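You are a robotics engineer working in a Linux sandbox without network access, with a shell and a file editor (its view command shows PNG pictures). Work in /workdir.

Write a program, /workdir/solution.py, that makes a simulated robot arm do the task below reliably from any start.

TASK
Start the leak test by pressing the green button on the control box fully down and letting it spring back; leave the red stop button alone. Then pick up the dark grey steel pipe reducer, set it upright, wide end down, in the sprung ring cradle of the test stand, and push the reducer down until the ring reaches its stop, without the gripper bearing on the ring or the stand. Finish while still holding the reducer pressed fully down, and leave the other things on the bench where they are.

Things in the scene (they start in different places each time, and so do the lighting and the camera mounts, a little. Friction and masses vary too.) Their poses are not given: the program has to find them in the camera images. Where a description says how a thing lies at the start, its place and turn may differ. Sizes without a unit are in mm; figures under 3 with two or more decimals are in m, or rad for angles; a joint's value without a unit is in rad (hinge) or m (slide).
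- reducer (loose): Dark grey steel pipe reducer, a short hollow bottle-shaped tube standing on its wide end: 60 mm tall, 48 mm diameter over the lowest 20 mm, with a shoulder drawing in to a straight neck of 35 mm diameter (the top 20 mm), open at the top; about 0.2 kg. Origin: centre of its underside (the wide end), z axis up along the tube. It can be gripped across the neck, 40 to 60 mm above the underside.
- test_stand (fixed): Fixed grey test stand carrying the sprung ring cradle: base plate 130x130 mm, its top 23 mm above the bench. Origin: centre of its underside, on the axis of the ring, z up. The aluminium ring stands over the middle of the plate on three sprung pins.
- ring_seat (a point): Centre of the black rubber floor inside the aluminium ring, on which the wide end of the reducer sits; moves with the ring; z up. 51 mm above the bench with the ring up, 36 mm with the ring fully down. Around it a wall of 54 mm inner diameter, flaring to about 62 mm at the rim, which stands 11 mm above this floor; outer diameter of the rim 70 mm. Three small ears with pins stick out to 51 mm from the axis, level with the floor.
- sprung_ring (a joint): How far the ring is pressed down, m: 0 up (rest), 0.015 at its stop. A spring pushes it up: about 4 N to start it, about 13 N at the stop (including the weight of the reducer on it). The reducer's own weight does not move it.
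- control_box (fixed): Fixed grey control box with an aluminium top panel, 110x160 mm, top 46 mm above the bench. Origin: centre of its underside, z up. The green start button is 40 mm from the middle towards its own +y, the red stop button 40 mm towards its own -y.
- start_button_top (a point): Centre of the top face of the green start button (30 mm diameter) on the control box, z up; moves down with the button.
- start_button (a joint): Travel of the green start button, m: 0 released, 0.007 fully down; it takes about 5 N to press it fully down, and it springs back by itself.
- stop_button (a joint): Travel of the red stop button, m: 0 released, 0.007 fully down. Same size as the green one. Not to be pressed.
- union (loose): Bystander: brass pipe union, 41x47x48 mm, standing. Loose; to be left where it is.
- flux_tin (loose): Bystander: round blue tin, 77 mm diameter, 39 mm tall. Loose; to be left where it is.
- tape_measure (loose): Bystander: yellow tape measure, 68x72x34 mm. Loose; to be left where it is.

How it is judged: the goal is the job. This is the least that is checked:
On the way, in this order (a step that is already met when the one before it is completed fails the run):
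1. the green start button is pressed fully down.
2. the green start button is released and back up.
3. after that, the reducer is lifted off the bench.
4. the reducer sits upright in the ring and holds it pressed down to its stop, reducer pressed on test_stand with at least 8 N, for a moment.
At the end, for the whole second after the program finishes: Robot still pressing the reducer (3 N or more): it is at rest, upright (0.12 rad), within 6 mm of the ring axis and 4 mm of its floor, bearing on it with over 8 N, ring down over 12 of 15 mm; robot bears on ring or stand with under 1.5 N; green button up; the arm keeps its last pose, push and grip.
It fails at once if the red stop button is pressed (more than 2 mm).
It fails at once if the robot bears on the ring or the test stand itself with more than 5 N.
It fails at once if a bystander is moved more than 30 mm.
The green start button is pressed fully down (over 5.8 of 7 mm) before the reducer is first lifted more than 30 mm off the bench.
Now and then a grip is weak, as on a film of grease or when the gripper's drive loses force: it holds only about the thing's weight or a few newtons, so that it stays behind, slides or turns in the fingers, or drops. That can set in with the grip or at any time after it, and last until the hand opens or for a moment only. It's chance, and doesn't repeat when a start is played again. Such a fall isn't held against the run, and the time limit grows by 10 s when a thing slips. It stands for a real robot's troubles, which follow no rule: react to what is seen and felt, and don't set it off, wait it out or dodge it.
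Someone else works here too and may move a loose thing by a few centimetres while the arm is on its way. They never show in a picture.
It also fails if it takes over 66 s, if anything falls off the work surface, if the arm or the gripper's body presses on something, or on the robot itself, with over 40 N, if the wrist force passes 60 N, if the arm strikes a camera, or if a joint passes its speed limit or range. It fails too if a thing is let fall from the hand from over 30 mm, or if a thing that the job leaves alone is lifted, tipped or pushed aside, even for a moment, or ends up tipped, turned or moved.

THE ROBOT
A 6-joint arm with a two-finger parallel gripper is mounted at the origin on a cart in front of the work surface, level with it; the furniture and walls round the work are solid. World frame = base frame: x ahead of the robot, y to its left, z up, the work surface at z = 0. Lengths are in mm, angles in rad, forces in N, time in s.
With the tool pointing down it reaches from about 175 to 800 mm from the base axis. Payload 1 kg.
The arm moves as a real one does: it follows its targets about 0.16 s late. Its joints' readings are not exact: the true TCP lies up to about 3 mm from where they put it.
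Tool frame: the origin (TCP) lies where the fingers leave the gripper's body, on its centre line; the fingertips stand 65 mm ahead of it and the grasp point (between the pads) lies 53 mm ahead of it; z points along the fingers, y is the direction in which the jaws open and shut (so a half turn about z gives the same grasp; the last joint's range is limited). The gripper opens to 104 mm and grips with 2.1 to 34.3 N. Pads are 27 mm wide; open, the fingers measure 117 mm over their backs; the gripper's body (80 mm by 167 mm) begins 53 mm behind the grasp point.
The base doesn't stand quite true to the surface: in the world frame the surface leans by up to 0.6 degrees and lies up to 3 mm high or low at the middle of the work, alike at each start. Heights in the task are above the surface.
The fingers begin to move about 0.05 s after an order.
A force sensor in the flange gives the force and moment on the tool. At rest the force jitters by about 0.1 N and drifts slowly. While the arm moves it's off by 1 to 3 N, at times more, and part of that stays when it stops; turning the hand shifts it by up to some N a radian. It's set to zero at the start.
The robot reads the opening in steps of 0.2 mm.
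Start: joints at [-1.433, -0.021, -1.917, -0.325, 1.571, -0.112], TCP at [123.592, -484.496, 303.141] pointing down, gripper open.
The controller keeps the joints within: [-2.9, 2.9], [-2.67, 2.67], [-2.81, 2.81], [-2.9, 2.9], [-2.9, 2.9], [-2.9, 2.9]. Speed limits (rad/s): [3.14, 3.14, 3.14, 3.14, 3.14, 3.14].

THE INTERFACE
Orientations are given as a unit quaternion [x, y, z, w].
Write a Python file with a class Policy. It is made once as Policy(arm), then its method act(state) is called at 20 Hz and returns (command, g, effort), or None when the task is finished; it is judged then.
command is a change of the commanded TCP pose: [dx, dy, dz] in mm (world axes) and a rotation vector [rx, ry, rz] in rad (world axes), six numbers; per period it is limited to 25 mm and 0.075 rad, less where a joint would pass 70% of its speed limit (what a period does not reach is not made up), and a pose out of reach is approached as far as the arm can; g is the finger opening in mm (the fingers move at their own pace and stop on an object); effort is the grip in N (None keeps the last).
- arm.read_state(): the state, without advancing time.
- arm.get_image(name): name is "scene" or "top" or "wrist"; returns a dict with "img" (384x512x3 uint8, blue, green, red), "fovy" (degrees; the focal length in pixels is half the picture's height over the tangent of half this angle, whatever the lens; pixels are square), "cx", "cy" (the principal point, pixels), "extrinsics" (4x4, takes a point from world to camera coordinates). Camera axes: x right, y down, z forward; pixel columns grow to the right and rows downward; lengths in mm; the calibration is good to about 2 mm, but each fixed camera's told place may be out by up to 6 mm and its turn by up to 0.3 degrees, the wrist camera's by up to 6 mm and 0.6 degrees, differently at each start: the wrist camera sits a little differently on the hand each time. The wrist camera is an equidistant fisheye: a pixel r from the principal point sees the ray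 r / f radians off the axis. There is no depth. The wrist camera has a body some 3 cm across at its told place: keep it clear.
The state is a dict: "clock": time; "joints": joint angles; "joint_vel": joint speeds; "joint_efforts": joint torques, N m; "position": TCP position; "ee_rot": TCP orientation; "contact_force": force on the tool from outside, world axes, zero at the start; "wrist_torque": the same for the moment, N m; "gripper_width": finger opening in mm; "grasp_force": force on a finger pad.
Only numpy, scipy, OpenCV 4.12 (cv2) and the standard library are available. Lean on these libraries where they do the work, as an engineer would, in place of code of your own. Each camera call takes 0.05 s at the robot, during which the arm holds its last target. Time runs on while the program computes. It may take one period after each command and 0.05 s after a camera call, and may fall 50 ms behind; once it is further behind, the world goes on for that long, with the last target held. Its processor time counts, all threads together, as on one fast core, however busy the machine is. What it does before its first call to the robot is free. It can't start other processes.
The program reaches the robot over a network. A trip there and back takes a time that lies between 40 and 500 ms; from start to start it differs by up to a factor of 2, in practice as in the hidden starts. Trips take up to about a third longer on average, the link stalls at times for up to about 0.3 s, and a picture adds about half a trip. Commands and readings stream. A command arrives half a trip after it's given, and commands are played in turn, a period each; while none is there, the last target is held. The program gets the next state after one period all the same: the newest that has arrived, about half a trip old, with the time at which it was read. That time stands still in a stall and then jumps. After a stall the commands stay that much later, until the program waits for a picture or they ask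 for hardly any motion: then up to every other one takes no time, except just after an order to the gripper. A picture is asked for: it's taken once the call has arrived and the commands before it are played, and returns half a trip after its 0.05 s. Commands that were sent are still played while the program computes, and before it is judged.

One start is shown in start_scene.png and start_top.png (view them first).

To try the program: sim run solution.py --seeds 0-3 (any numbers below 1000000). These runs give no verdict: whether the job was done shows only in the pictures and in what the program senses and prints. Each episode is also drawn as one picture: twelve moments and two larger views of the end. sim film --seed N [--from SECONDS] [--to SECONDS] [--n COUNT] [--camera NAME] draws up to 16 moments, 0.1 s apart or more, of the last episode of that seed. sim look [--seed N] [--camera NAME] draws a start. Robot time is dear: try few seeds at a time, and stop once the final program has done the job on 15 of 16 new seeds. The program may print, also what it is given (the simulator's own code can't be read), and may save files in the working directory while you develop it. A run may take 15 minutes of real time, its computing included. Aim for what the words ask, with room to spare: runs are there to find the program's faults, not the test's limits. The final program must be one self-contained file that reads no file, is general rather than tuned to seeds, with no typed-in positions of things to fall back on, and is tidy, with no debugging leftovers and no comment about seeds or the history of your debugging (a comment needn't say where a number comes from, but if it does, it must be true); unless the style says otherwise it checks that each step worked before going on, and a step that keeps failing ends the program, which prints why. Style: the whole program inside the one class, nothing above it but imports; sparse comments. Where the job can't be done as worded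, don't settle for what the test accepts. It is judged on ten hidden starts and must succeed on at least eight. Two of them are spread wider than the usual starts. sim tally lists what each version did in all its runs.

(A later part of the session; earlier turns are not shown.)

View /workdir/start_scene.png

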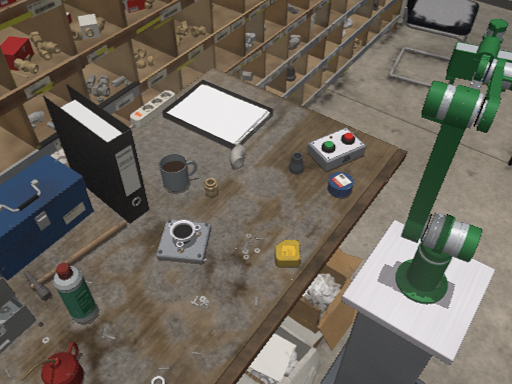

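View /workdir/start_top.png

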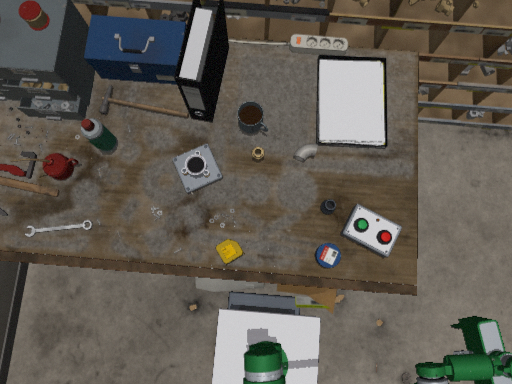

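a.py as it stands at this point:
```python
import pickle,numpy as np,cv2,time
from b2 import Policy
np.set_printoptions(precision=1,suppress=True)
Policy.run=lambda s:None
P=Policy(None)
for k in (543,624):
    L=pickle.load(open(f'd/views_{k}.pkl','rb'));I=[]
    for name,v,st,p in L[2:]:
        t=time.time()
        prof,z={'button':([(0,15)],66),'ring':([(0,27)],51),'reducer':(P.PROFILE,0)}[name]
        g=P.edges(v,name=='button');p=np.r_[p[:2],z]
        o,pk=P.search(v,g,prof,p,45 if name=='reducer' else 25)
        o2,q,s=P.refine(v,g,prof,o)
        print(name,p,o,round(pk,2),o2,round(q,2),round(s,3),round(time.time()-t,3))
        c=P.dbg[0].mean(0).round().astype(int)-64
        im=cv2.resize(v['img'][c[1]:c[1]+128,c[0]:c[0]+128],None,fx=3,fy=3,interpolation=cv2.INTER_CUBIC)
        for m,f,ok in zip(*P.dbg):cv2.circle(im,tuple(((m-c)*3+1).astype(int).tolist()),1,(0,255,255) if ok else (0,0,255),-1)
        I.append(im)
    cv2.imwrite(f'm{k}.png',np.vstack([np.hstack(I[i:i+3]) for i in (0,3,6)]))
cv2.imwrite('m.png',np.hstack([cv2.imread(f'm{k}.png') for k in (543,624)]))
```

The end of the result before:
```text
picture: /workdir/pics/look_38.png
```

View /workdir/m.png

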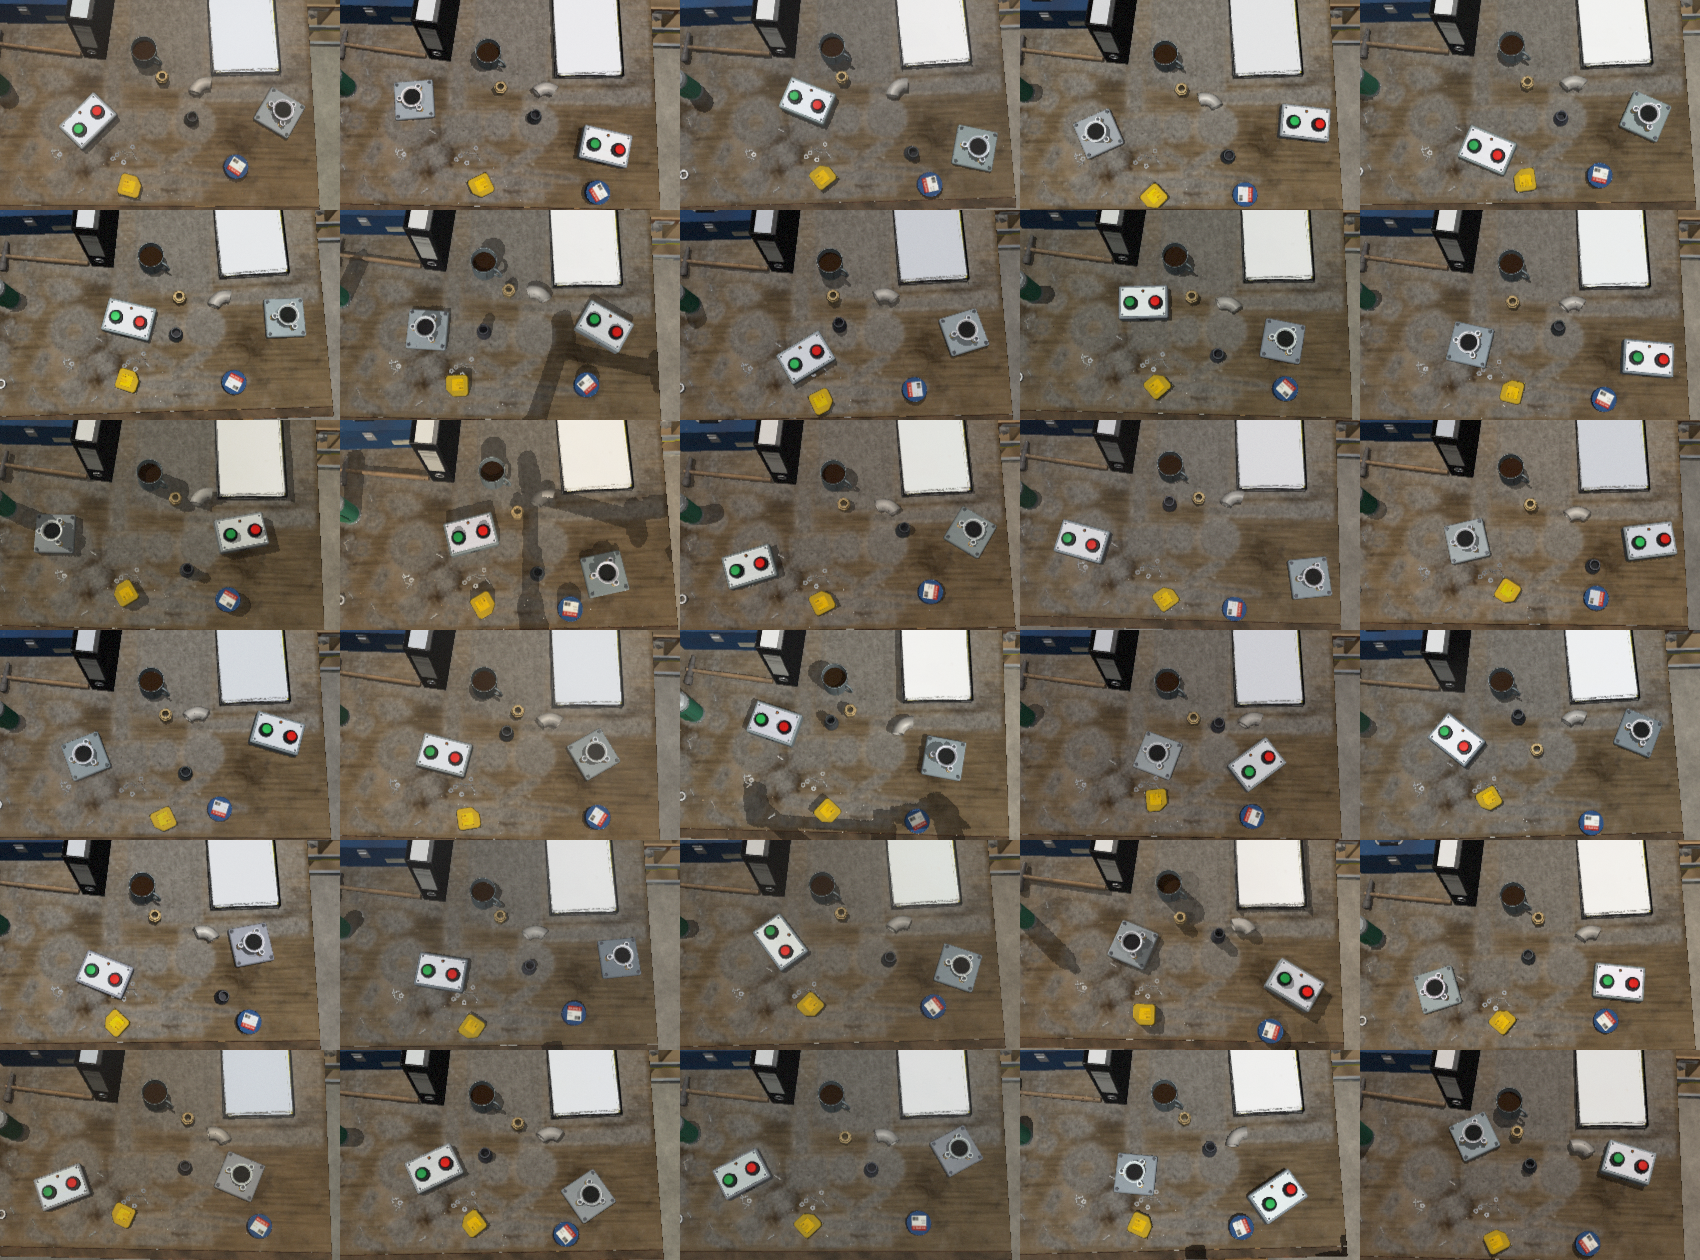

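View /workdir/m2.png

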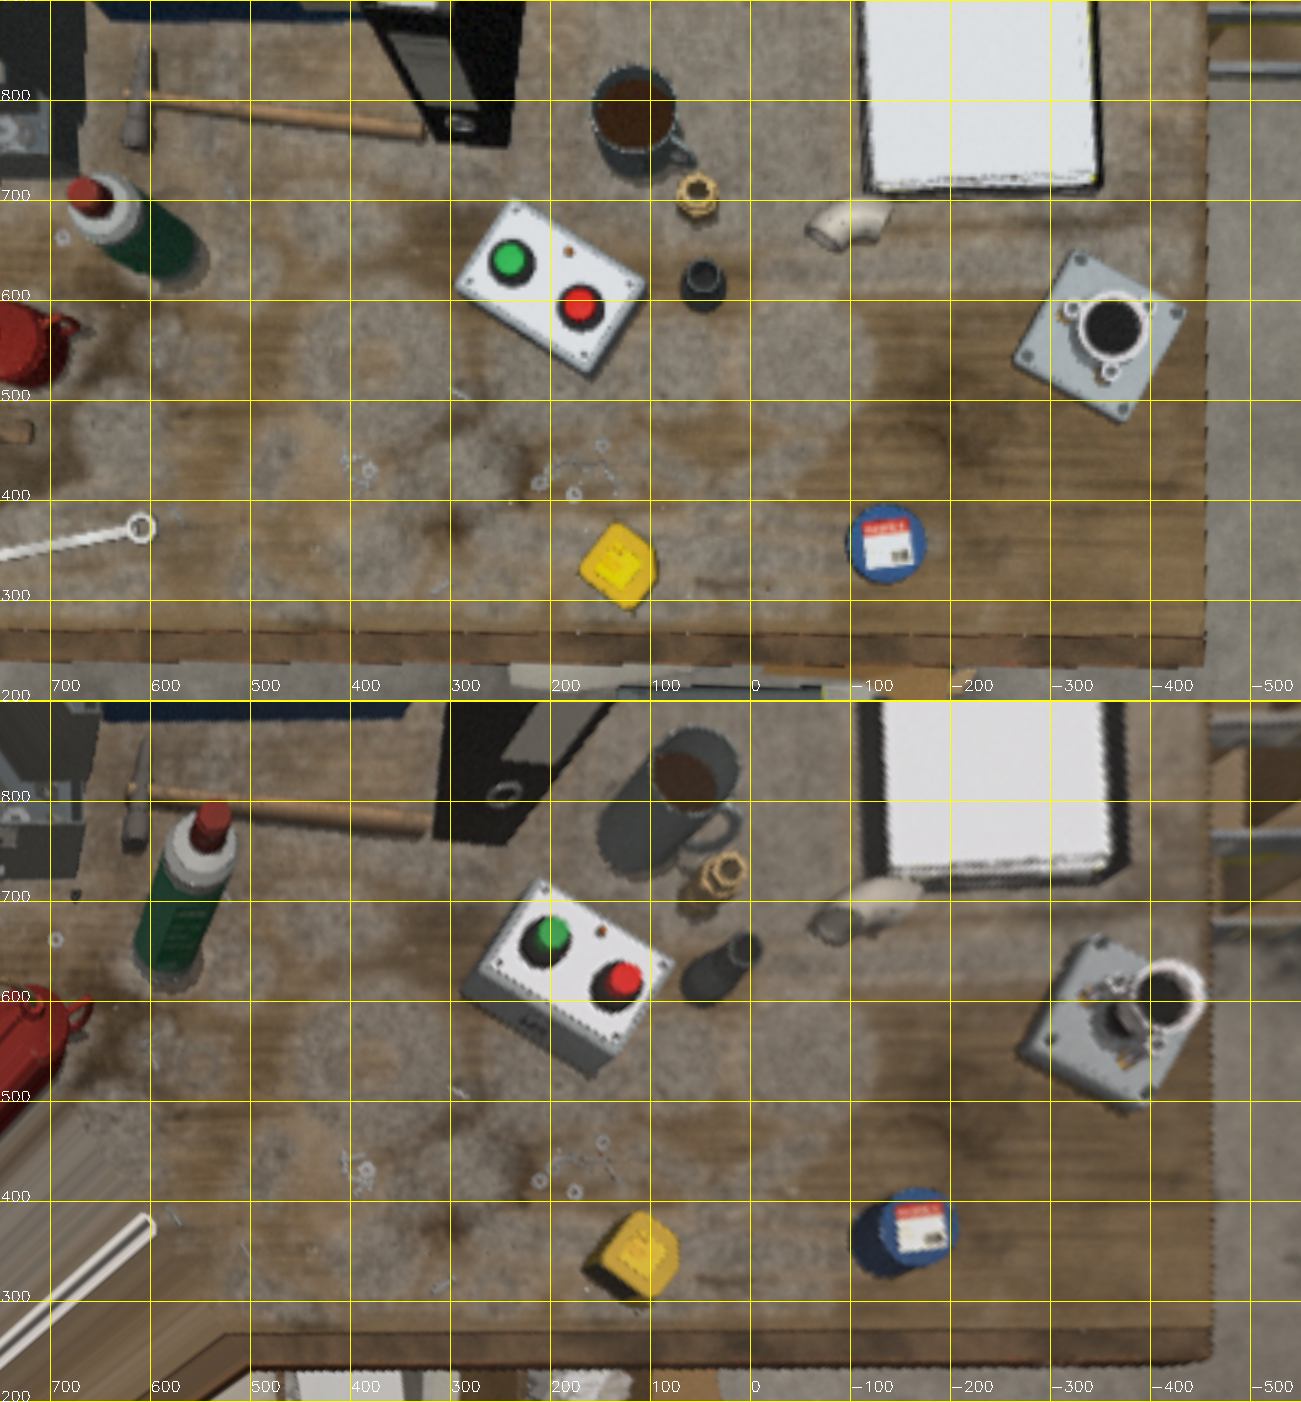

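```bash
cd /workdir; cp b2.py p2.py; cat >> p2.py <<'E'

    def go(self,pos,yaw=None,speed=380.):
        yaw=self.yaw if yaw is None else yaw
        a,b=np.r_[self.pos,self.yaw],np.r_[pos,yaw]
        length=np.linalg.norm((b-a)[:3])
        t=max(1.3*length/speed,np.sqrt(length/250),abs(b[3]-a[3]),0.1)
        n=int(np.ceil(t/self.DT))
        v=np.minimum(1,np.minimum(np.arange(n)+0.5,n-0.5-np.arange(n))/(0.23*n))
        for s in np.cumsum(v)/v.sum():
            q=a+s*(b-a);self.yaw=q[3]
            yield self.step(q[:3],self.down(q[3]))
    def look(self,name,p,turn,tag):
        prof,z,ref={'button':([(-7,15),(0,15)],66,66),'ring':([(0,27)],51,51),'reducer':(self.PROFILE,0,30)}[name]
        yaw=np.arctan2(p[1],p[0])+turn
        yield from self.go(np.array([p[0]-25*np.cos(yaw),p[1]-25*np.sin(yaw),ref+135]),yaw)
        yield from self.wait(0.5)
        v=self.shoot('wrist');self.L.append((name,v,self.state,p))
        g=self.edges(v,name=='button')
        o,pk=self.search(v,g,prof,np.r_[p[:2],z],45)
        o,q,s=self.refine(v,g,prof,o)
        print(tag,self.state['clock'],o,pk,q,s,self.state['position']-self.pos,self.state['joints'])
        return o,self.down(yaw).as_matrix()[:2,:2]
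    def creep(self,tag,fmax,v,zmin):
        yield from self.wait(0.6)
        f0=self.state['contact_force'].copy()
        def log():self.T.append((tag,self.state['clock'],*self.pos,*self.state['position'],*(self.state['contact_force']-f0),self.state['gripper_width'],self.state['grasp_force']))
        while self.state['contact_force'][2]-f0[2]<fmax and self.pos[2]>zmin:
            log()
            yield self.step(self.pos-[0,0,v*self.DT],self.rot)
        for _ in range(30):
            log();yield np.zeros(6)
    def snap(self,tag):
        yield from self.wait(0.4)
        self.L.append((tag,self.shoot('wrist'),self.state,None))
        print(tag,self.state['position']-self.pos,self.state['gripper_width'],self.state['grasp_force'],self.state['contact_force'])
    def run(self):
        import pickle
        np.set_printoptions(precision=2,suppress=True)
        t,s=self.shoot('top'),self.shoot('scene')
        g,red=self.find_buttons(t);ring,_=self.find_ring(t)
        o=self.find_reducer(t,s,[(g,60),(red,60),(ring,70)])[0][1]
        self.L=[('top',t,None),('scene',s,None)];self.T=[]
        for _ in range(6):
            yield from self.wait(0.1);print(self.state['clock'],self.state['position'],Rotation.from_quat(self.state['ee_rot']).as_matrix()[:,2]*57)
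        self.pos=self.state['position'].copy();self.rot=Rotation.from_quat(self.state['ee_rot'])
        self.yaw=np.arctan2(*self.rot.as_matrix()[1::-1,0])
        self.opening=56
        P={'button':g,'ring':ring}
        first,second=sorted(P,key=lambda k:P[k][1])
        a,A=yield from self.look(first,P[first],0.9,'a')
        b,B=yield from self.look(first,a,2.5,'b')
        bias=np.linalg.solve(A-B,(a-b)[:2]);print('bias',bias)
        P[first]=b[:2]-B@bias
        b,B=yield from self.look(second,P[second],2.5,'c')
        P[second]=b[:2]-B@bias
        Y=lambda p:np.arctan2(p[1],p[0])+2.5
        self.opening=0
        yield from self.go(np.r_[P['button'],185],Y(P['button']))
        yield from self.go(np.r_[P['button'],142])
        yield from self.snap('above button')
        yield from self.creep(0,9,4,112)
        yield from self.snap('pressed')
        yield from self.go(np.r_[P['button'],185])
        self.opening=56
        b,B=yield from self.look('reducer',o,2.5,'d')
        o=b[:2]-B@bias
        yield from self.go(np.r_[o,140],Y(o))
        yield from self.snap('above reducer')
        yield from self.go(np.r_[o,107])
        yield from self.snap('round reducer')
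        self.opening=0;self.effort=34
        yield from self.wait(0.4)
        yield from self.snap('gripped')
        yield from self.go(np.r_[o,122])
        yield from self.snap('lifted')
        yield from self.go(np.r_[o,195])
        yield from self.go(np.r_[P['ring'],195],Y(P['ring']))
        yield from self.snap('over ring')
        yield from self.go(np.r_[P['ring'],174])
        yield from self.creep(1,17,5,130)
        yield from self.snap('end')
        pickle.dump((self.L,self.T,P,bias),open('/workdir/d/full_%d.pkl'%g[0],'wb'))
E
sim run p2.py --seeds 5-6; ls d
```

```text
seed 5: ran (37.52 s)
  peaks (forces smoothed over 0.04 s; joint_speed as a share of its limit): {'wrist_N': 21.25, 'joint_speed': 0.4}
  printed:
    0.45 [ 122.42 -483.19  299.72] [ -0.06   0.58 -57.  ]
    0.55 [ 122.43 -483.21  299.74] [ -0.05   0.57 -57.  ]
    0.65 [ 122.43 -483.22  299.76] [ -0.05   0.57 -57.  ]
    0.75 [ 122.43 -483.21  299.73] [ -0.05   0.57 -57.  ]
    0.85 [ 122.43 -483.2   299.73] [ -0.06   0.57 -57.  ]
    0.95 [ 122.43 -483.22  299.75] [ -0.05   0.57 -57.  ]
    a 3.45 [ 577.97 -149.46   66.  ] 0.9248501493262791 1.0 1.0152998185881694 [ 0.63 -2.    3.38] [-0.39  0.31 -1.84 -0.59  1.58 -1.04]
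    b 5.8 [ 572.69 -145.73   66.  ] 0.9250532011436593 1.0 1.009840577207882 [ 1.14 -1.38  3.42] [-0.37  0.42 -1.68 -0.52  1.58 -2.62]
    bias [3.97 2.12]
    c 7.7583 [458.32 189.39  51.  ] 0.8499442768349926 1.0 0.9659355808871337 [ 1.34 -1.41  3.5 ] [ 0.24  0.19 -2.04 -0.65  1.58 -2.64]
    above button [ 1.34 -1.21  4.01] 0.424 0.0 [ 2.69 -4.09  0.06]
    pressed [ 1.33 -1.34  5.13] 0.424 6.114301350172582 [-7.63 -1.13 12.56]
    d 19.4083 [498.06 -20.61   0.  ] 0.7474830340913844 0.921875 0.9504326105238626 [ 1.35 -1.6   3.35] [-0.18  0.22 -2.08 -0.72  1.58 -2.65]
    above reducer [ 1.32 -1.27  3.88] 55.968 0.0 [ 2.6  -4.14  0.52]
    round reducer [ 1.2  -1.31  3.77] 55.968 0.0 [ 3.44 -3.4   1.1 ]
    gripped [ 1.26 -1.02  3.48] 34.132000000000005 34.000808000564575 [ 3.42 -3.31  0.75]
    lifted [ 0.63 -1.11  2.31] 34.132000000000005 33.99795413017273 [ 2.46 -3.69 -1.29]
    over ring [ 0.79 -1.15  3.71] 34.132000000000005 33.997748494148254 [ 2.86 -3.14 -1.57]
    end [ 3.82 -0.45  8.73] 34.132000000000005 34.11528083612211 [-3.41 -4.85 20.35]
seed 6: ran (38.91 s)
  peaks (forces smoothed over 0.04 s; joint_speed as a share of its limit): {'wrist_N': 24.98, 'joint_speed': 0.41}
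  printed:
    0.5 [ 122.42 -483.22  299.77] [ -0.05   0.57 -57.  ]
    0.6 [ 122.43 -483.2   299.73] [ -0.05   0.58 -57.  ]
    0.7 [ 122.43 -483.2   299.74] [ -0.05   0.57 -57.  ]
    0.8 [ 122.43 -483.22  299.76] [ -0.05   0.57 -57.  ]
    0.9 [ 122.43 -483.21  299.75] [ -0.05   0.57 -57.  ]
    1.0 [ 122.43 -483.2   299.73] [ -0.06   0.57 -57.  ]
    a 3.2 [ 423.71 -250.87   51.  ] 0.8569841573054069 1.0 1.01865239810774 [ 0.82 -1.23  3.34] [-0.69  0.1  -2.15 -0.69  1.58 -1.06]
    b 5.5417 [ 428.06 -248.78   51.  ] 0.8614717291755292 1.0 1.0095793926573566 [ 1.2  -1.29  3.45] [-0.68  0.19 -2.04 -0.65  1.58 -2.64]
    bias [-2.22  2.53]
    c 8.6333 [519.03 399.25  66.  ] 0.9225126423097035 1.0 1.0402530885706336 [ 1.16 -1.8   3.46] [ 0.54  0.55 -1.49 -0.46  1.58 -2.61]
    above button [ 1.89 -2.12  4.21] 0.424 0.0 [ 0.7  -3.59  0.71]
    pressed [ 1.28 -1.19  5.6 ] 0.424 6.415054309177748 [ -7.88 -11.62  13.31]
    d 21.3917 [478.51  59.59   0.  ] 0.7670056268825644 1.0 0.9783808075478745 [ 1.23 -0.87  3.41] [-0.03  0.17 -2.14 -0.73  1.58 -2.65]
    above reducer [1.15 0.19 3.88] 55.968 0.0 [-0.42 -5.9   0.05]
    round reducer [ 1.17 -1.38  3.88] 55.968 0.0 [-0.23 -5.65  0.84]
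    gripped [ 1.22 -0.89  3.5 ] 34.132000000000005 34.002258137916215 [-0.12 -5.76  1.12]
    lifted [ 0.51 -1.35  2.14] 34.132000000000005 33.99639744311571 [ 0.06 -5.38 -1.59]
    over ring [ 0.97 -0.47  3.72] 34.132000000000005 33.996094805770554 [-2.8  -5.53 -1.91]
    end [ 2.63 -2.02  7.82] 34.132000000000005 34.054467223540996 [-12.01   0.21  22.12]
seed 5 drawn, picture: /workdir/pics/film_7_5.png
seed 6 drawn, picture: /workdir/pics/film_7_6.png
2 run
full_514.pkl
full_570.pkl
start0.pkl
start1.pkl
start2.pkl
views_543.pkl
views_624.pkl
```

```bash
cd /workdir; cat > a.py <<'E'
import pickle,numpy as np,cv2
np.set_printoptions(precision=2,suppress=True,linewidth=200)
O=[]
for k in (570,514):
    L,T,P,b=pickle.load(open(f'd/full_{k}.pkl','rb'));T=np.array(T)
    for tag in (0,1):
        t=T[T[:,0]==tag];t[:,5:8]-=t[:,2:5]+[1.2,-1.3,3.45];t[:,4]+=3.45
        print(k,tag,'t cmdz  err xyz  F');print(t[::4][:,[1,4,5,6,7,8,9,10]])
    I=[l[1]['img'][100:340,150:410] for l in L[5:]];print([l[0] for l in L[5:]])
    I=[cv2.resize(i,None,fx=1.5,fy=1.5) for i in I+[I[0]*0]]
    O+=[np.hstack(I[:5]),np.hstack(I[5:10])]
cv2.imwrite('m.png',np.vstack(O))
E
python3 a.py
```

View /workdir/m.png

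View /workdir/pics/film_7_6.png

```text
570 0 t cmdz  err xyz  F
[[ 10.81 145.45  -0.02   0.01  -0.04   0.     0.     0.  ]
 [ 11.01 144.65  -0.03   0.02   0.7   -0.07  -0.12  -0.06]
 [ 11.21 143.85  -0.04   0.02   0.89   0.14  -0.24  -0.08]
 [ 11.41 143.05  -0.04   0.02   0.91   0.09   0.22   0.05]
 [ 11.61 142.25  -0.04   0.02   0.92   0.19   0.44   0.27]
 [ 11.81 141.45  -0.04   0.02   0.92  -0.96  -0.14  -0.06]
 [ 12.01 140.65  -0.04   0.02   0.92  -0.54   0.36   0.28]
 [ 12.21 139.85  -0.04   0.01   0.93  -0.26   0.01   0.32]
 [ 12.41 139.05  -0.04   0.02   0.92  -0.6   -0.17   0.32]
 [ 12.61 138.25  -0.03   0.02   0.92  -0.87   0.04   0.35]
 [ 12.81 137.45  -0.03   0.02   0.93  -1.06  -0.07   0.87]
 [ 13.01 136.65  -0.04   0.02   0.93  -0.93  -0.25   0.57]
 [ 13.21 135.85  -0.03   0.03   0.92  -0.67  -0.2   -0.03]
 [ 13.41 135.05  -0.04   0.02   0.93  -0.6   -0.45   0.14]
 [ 13.61 134.25   0.02   0.     1.17  -1.7    0.14   1.36]
 [ 13.81 133.45   0.02  -0.     1.18  -1.47   0.01   1.52]
 [ 14.01 132.65   0.03  -0.01   1.15  -1.87   0.25   2.93]
 [ 14.21 131.85   0.04  -0.02   1.14  -2.18   0.48   3.23]
 [ 14.41 131.05   0.05  -0.03   1.14  -2.34   0.53   3.27]
 [ 14.61 130.25   0.05  -0.03   1.14  -2.75   0.88   3.36]
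 [ 14.81 129.45   0.06  -0.04   1.16  -3.42   0.31   4.19]
 [ 15.01 128.65   0.06  -0.05   1.16  -3.56   0.81   5.15]
 [ 15.21 127.85   0.07  -0.05   1.18  -4.19   0.66   5.05]
 [ 15.41 127.05   0.09  -0.07   1.3   -4.96   1.03   6.47]
 [ 15.61 126.45   0.13  -0.06   1.77  -8.14   2.16   9.98]
 [ 15.81 126.45   0.14  -0.05   1.7  -10.39   2.69  12.58]
 [ 16.01 126.45   0.13  -0.04   1.69 -10.42   2.81  12.49]
 [ 16.21 126.45   0.13  -0.04   1.69 -10.58   2.64  12.75]
 [ 16.41 126.45   0.13  -0.04   1.69 -10.72   2.78  12.66]
 [ 16.61 126.45   0.13  -0.04   1.68 -10.7    2.54  12.68]
 [ 16.81 126.45   0.13  -0.04   1.69 -10.5    2.53  12.71]
 [ 17.01 126.45   0.13  -0.04   1.69 -10.61   2.9   12.87]]
570 1 t cmdz  err xyz  F
[[ 26.42 177.45   0.07   0.04   0.13   0.     0.     0.  ]
 [ 26.62 176.45   0.01   0.05   0.97  -0.16  -0.01   0.25]
 [ 26.82 175.45  -0.04   0.05   1.17  -0.97   0.1    0.53]
 [ 27.02 174.45  -0.05   0.05   1.17  -0.18   0.41   0.01]
 [ 27.22 173.45  -0.05   0.05   1.17  -0.3    0.28   0.29]
 [ 27.42 172.45  -0.05   0.05   1.17  -0.54  -0.2    0.16]
 [ 27.62 171.45  -0.05   0.05   1.17  -0.69  -0.42   0.22]
 [ 27.82 170.45  -0.05   0.05   1.18  -0.76  -0.14  -0.18]
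 [ 28.02 169.45  -0.05   0.05   1.17  -0.55  -0.16   0.47]
 [ 28.22 168.45  -0.05   0.05   1.18  -0.72  -0.07   0.04]
 [ 28.42 167.45  -0.05   0.05   1.18  -0.53  -0.02   0.2 ]
 [ 28.62 166.45  -0.05   0.05   1.17  -1.1    0.1    0.47]
 [ 28.82 165.45  -0.05   0.05   1.18  -1.05  -0.12   0.51]
 [ 29.02 164.45  -0.06   0.05   1.17  -0.78   0.14   0.  ]
 [ 29.22 163.45  -0.05   0.05   1.18  -0.43  -0.09   0.27]
 [ 29.42 162.45  -0.05   0.05   1.18  -0.69  -0.35   0.04]
 [ 29.62 161.45  -0.05   0.05   1.18  -1.01  -0.19   0.34]
 [ 29.82 160.45  -0.06   0.05   1.18  -1.27  -0.31   0.43]
 [ 30.02 159.45  -0.05   0.05   1.18  -0.97  -0.58   0.68]
 [ 30.22 158.45   0.08   0.05   1.38  -0.99  -0.44   1.47]
 [ 30.42 157.45   0.62   0.17   2.32  -1.36  -0.18   4.11]
 [ 30.62 156.45   0.63   0.19   2.27  -0.57   0.05   5.19]
 [ 30.82 155.45   0.6    0.19   2.14  -0.46   0.15   5.57]
 [ 31.02 154.45   0.56   0.2    2.05   0.55   0.13   5.7 ]
 [ 31.22 153.45   0.55   0.19   2.03   0.14   0.09   6.49]
 [ 31.42 152.45   0.59   0.19   2.13  -0.17   0.37   6.96]
 [ 31.62 151.45   0.61   0.19   2.23  -0.9   -0.44   7.34]
 [ 31.82 150.45   0.64   0.19   2.33  -1.09  -0.46   8.28]
 [ 32.02 149.45   0.66   0.19   2.43  -1.41  -0.29   8.98]
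 [ 32.22 148.45   0.68   0.19   2.52  -1.55  -0.55   9.69]
 [ 32.42 147.45   0.7    0.19   2.61  -2.35  -1.11   9.96]
 [ 32.62 146.45   0.73   0.19   2.71  -2.59  -0.88  10.84]
 [ 32.82 145.45   0.9    0.23   2.97  -2.53  -0.9   10.59]
 [ 33.02 144.45   1.04   0.26   3.19  -2.55  -0.63  11.19]
 [ 33.22 143.45   1.18   0.29   3.41  -1.96  -1.06  11.7 ]
 [ 33.42 142.45   1.32   0.32   3.64  -2.52  -1.12  12.12]
 [ 33.62 141.45   1.48   0.35   3.88  -2.62  -0.92  12.14]
 [ 33.82 140.45   1.64   0.39   4.14  -2.66  -1.39  13.73]
 [ 34.02 139.45   2.2    0.55   5.11  -2.87  -0.66  16.69]
 [ 34.22 139.2    2.55   0.77   5.3   -5.22  -1.62  20.54]
 [ 34.42 139.2    2.62   0.84   5.27  -6.82  -2.12  21.52]
 [ 34.62 139.2    2.62   0.85   5.27  -7.02  -2.19  21.55]
 [ 34.82 139.2    2.62   0.85   5.28  -7.09  -2.12  21.63]
 [ 35.02 139.2    2.62   0.85   5.28  -7.01  -2.11  21.54]
 [ 35.22 139.2    2.62   0.84   5.27  -6.88  -2.35  21.57]
 [ 35.42 139.2    2.62   0.84   5.27  -7.11  -2.17  21.65]]
['above button', 'pressed', 'reducer', 'above reducer', 'round reducer', 'gripped', 'lifted', 'over ring', 'end']
514 0 t cmdz  err xyz  F
[[ 10.91 145.45  -0.03   0.03  -0.02   0.     0.     0.  ]
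 [ 11.11 144.65  -0.03   0.02   0.77   0.19   0.1    0.12]
 [ 11.31 143.85  -0.05   0.01   1.     0.79  -0.02  -0.15]
 [ 11.51 143.05  -0.05   0.01   1.03   0.49  -0.12   0.09]
 [ 11.71 142.25  -0.05   0.01   1.04   0.97  -0.29   0.2 ]
 [ 11.91 141.45  -0.05   0.03   1.05   0.58  -0.32  -0.14]
 [ 12.11 140.65  -0.05   0.02   1.04   0.23  -0.21  -0.32]
 [ 12.31 139.85  -0.05   0.03   1.05   0.26  -0.43  -0.1 ]
 [ 12.51 139.05  -0.05   0.03   1.05   0.52  -0.48   0.16]
 [ 12.71 138.25  -0.05   0.02   1.05   0.52  -0.76  -0.15]
 [ 12.91 137.45  -0.04   0.02   1.05   0.69  -0.39  -0.62]
 [ 13.11 136.65  -0.05   0.02   1.05   0.75  -0.52  -0.63]
 [ 13.31 135.85  -0.05   0.02   1.05   0.96  -0.86  -0.72]
 [ 13.51 135.05  -0.05   0.02   1.05   1.02  -0.3   -1.03]
 [ 13.71 134.25  -0.05   0.03   1.05   0.71  -0.86  -0.82]
 [ 13.91 133.45  -0.05   0.02   1.05   0.8   -1.04  -0.53]
 [ 14.11 132.65  -0.05   0.02   1.05   0.49  -0.51  -0.6 ]
 [ 14.31 131.85  -0.05   0.02   1.05   0.59   0.03  -0.56]
 [ 14.51 131.05  -0.05   0.02   1.05   0.62   0.01  -0.45]
 [ 14.71 130.25  -0.05   0.03   1.05   0.9   -0.42  -0.16]
 [ 14.91 129.45   0.02   0.07   1.32  -0.33  -0.47   1.27]
 [ 15.11 128.65   0.01   0.06   1.37  -0.48  -0.58   1.46]
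 [ 15.31 127.85   0.02   0.05   1.31  -0.4   -1.51   1.96]
 [ 15.51 127.05   0.02   0.06   1.29  -0.45  -1.25   2.26]
 [ 15.71 126.25   0.03   0.05   1.28  -0.84  -0.96   2.78]
 [ 15.91 125.45   0.04   0.04   1.28  -0.53  -1.06   2.58]
 [ 16.11 124.65   0.04   0.04   1.28  -1.34  -1.31   3.32]
 [ 16.31 123.85   0.05   0.04   1.29  -1.79  -1.91   3.62]
 [ 16.51 123.05   0.05   0.04   1.29  -1.67  -1.94   4.14]
 [ 16.71 122.25   0.07   0.05   1.37  -2.01  -2.86   5.32]
 [ 16.91 121.45   0.09   0.08   2.07  -4.63  -4.47   8.2 ]
 [ 17.05 121.25   0.09   0.09   2.21  -6.53  -5.86  10.45]
 [ 17.31 121.25   0.09   0.11   2.16  -8.08  -6.9   12.4 ]
 [ 17.51 121.25   0.08   0.11   2.15  -8.07  -6.98  12.17]
 [ 17.71 121.25   0.08   0.11   2.16  -8.15  -6.9   12.2 ]
 [ 17.91 121.25   0.08   0.12   2.15  -8.36  -6.89  12.23]
 [ 18.11 121.25   0.08   0.11   2.15  -8.16  -7.12  12.16]
 [ 18.31 121.25   0.08   0.11   2.15  -8.14  -6.93  12.46]]
514 1 t cmdz  err xyz  F
[[ 28.87 177.45   0.06  -0.08   0.18   0.     0.     0.  ]
 [ 29.07 176.45   0.01  -0.04   1.03  -0.24  -0.06  -0.29]
 [ 29.27 175.45  -0.02  -0.01   1.31  -0.48  -0.39   0.31]
 [ 29.47 174.45  -0.04  -0.     1.32  -0.24  -0.11   0.25]
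 [ 29.67 173.45  -0.04  -0.     1.32   0.14   0.84  -0.26]
 [ 29.87 172.45  -0.04   0.     1.32  -0.23   0.27   0.64]
 [ 30.07 171.45  -0.04  -0.     1.32  -0.43   0.81   0.42]
 [ 30.27 170.45  -0.04  -0.     1.32  -0.15   0.58   0.66]
 [ 30.47 169.45  -0.04   0.     1.33  -0.34   0.63   0.87]
 [ 30.67 168.45  -0.04  -0.     1.32  -0.33   0.66   0.31]
 [ 30.87 167.45  -0.04  -0.     1.33  -0.3    0.67   0.76]
 [ 31.07 166.45  -0.04   0.     1.32  -0.5    0.84   0.78]
 [ 31.27 165.45  -0.04   0.     1.32  -0.5    0.66   0.61]
 [ 31.47 164.45  -0.04   0.     1.32  -1.04   0.65   0.51]
 [ 31.67 163.45  -0.04   0.     1.32  -0.76   0.7   -0.19]
 [ 31.87 162.45   0.24  -0.22   1.9   -1.15   0.63   1.75]
 [ 32.07 161.45   0.61  -0.47   2.64  -1.64   1.42   4.52]
 [ 32.27 160.45   0.61  -0.46   2.51  -0.85   0.39   5.29]
 [ 32.47 159.45   0.6   -0.45   2.41  -0.18   0.28   6.29]
 [ 32.67 158.45   0.54  -0.4    2.29   0.43  -0.27   6.58]
 [ 32.87 157.45   0.43  -0.29   2.09   0.92   0.39   7.32]
 [ 33.07 156.45   0.41  -0.28   2.11   0.61  -0.32   7.66]
 [ 33.27 155.45   0.42  -0.29   2.2   -0.04   0.33   8.13]
 [ 33.47 154.45   0.43  -0.31   2.29  -0.07   0.13   9.24]
 [ 33.67 153.45   0.44  -0.32   2.38  -0.67   0.44   9.88]
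 [ 33.87 152.45   0.45  -0.33   2.47  -0.65   0.39  10.93]
 [ 34.07 151.45   0.45  -0.35   2.56  -0.79   1.15  11.39]
 [ 34.27 150.45   0.46  -0.36   2.65  -0.74   1.21  11.28]
 [ 34.47 149.45   0.47  -0.37   2.74  -1.1    2.12  11.83]
 [ 34.67 148.45   0.48  -0.38   2.82  -1.75   2.41  11.96]
 [ 34.87 147.45   0.5   -0.38   2.92  -3.     2.46  12.18]
 [ 35.07 146.45   0.52  -0.37   3.01  -3.35   2.23  13.1 ]
 [ 35.27 145.45   0.87  -0.57   3.69  -3.65   2.64  14.88]
 [ 35.47 144.7    1.23  -0.7    4.39  -6.6    4.8   19.25]
 [ 35.67 144.7    1.41  -0.73   4.36  -9.73   6.25  23.38]
 [ 35.87 144.7    1.43  -0.73   4.36  -9.78   6.56  23.9 ]
 [ 36.07 144.7    1.43  -0.73   4.37  -9.93   6.63  24.19]
 [ 36.27 144.7    1.43  -0.73   4.36  -9.83   6.46  23.63]
 [ 36.47 144.7    1.43  -0.72   4.36  -9.95   6.75  23.95]
 [ 36.67 144.7    1.43  -0.73   4.36 -10.08   6.56  24.1 ]
 [ 36.87 144.7    1.43  -0.73   4.36  -9.96   6.54  23.79]]
['above button', 'pressed', 'reducer', 'above reducer', 'round reducer', 'gripped', 'lifted', 'over ring', 'end']
```

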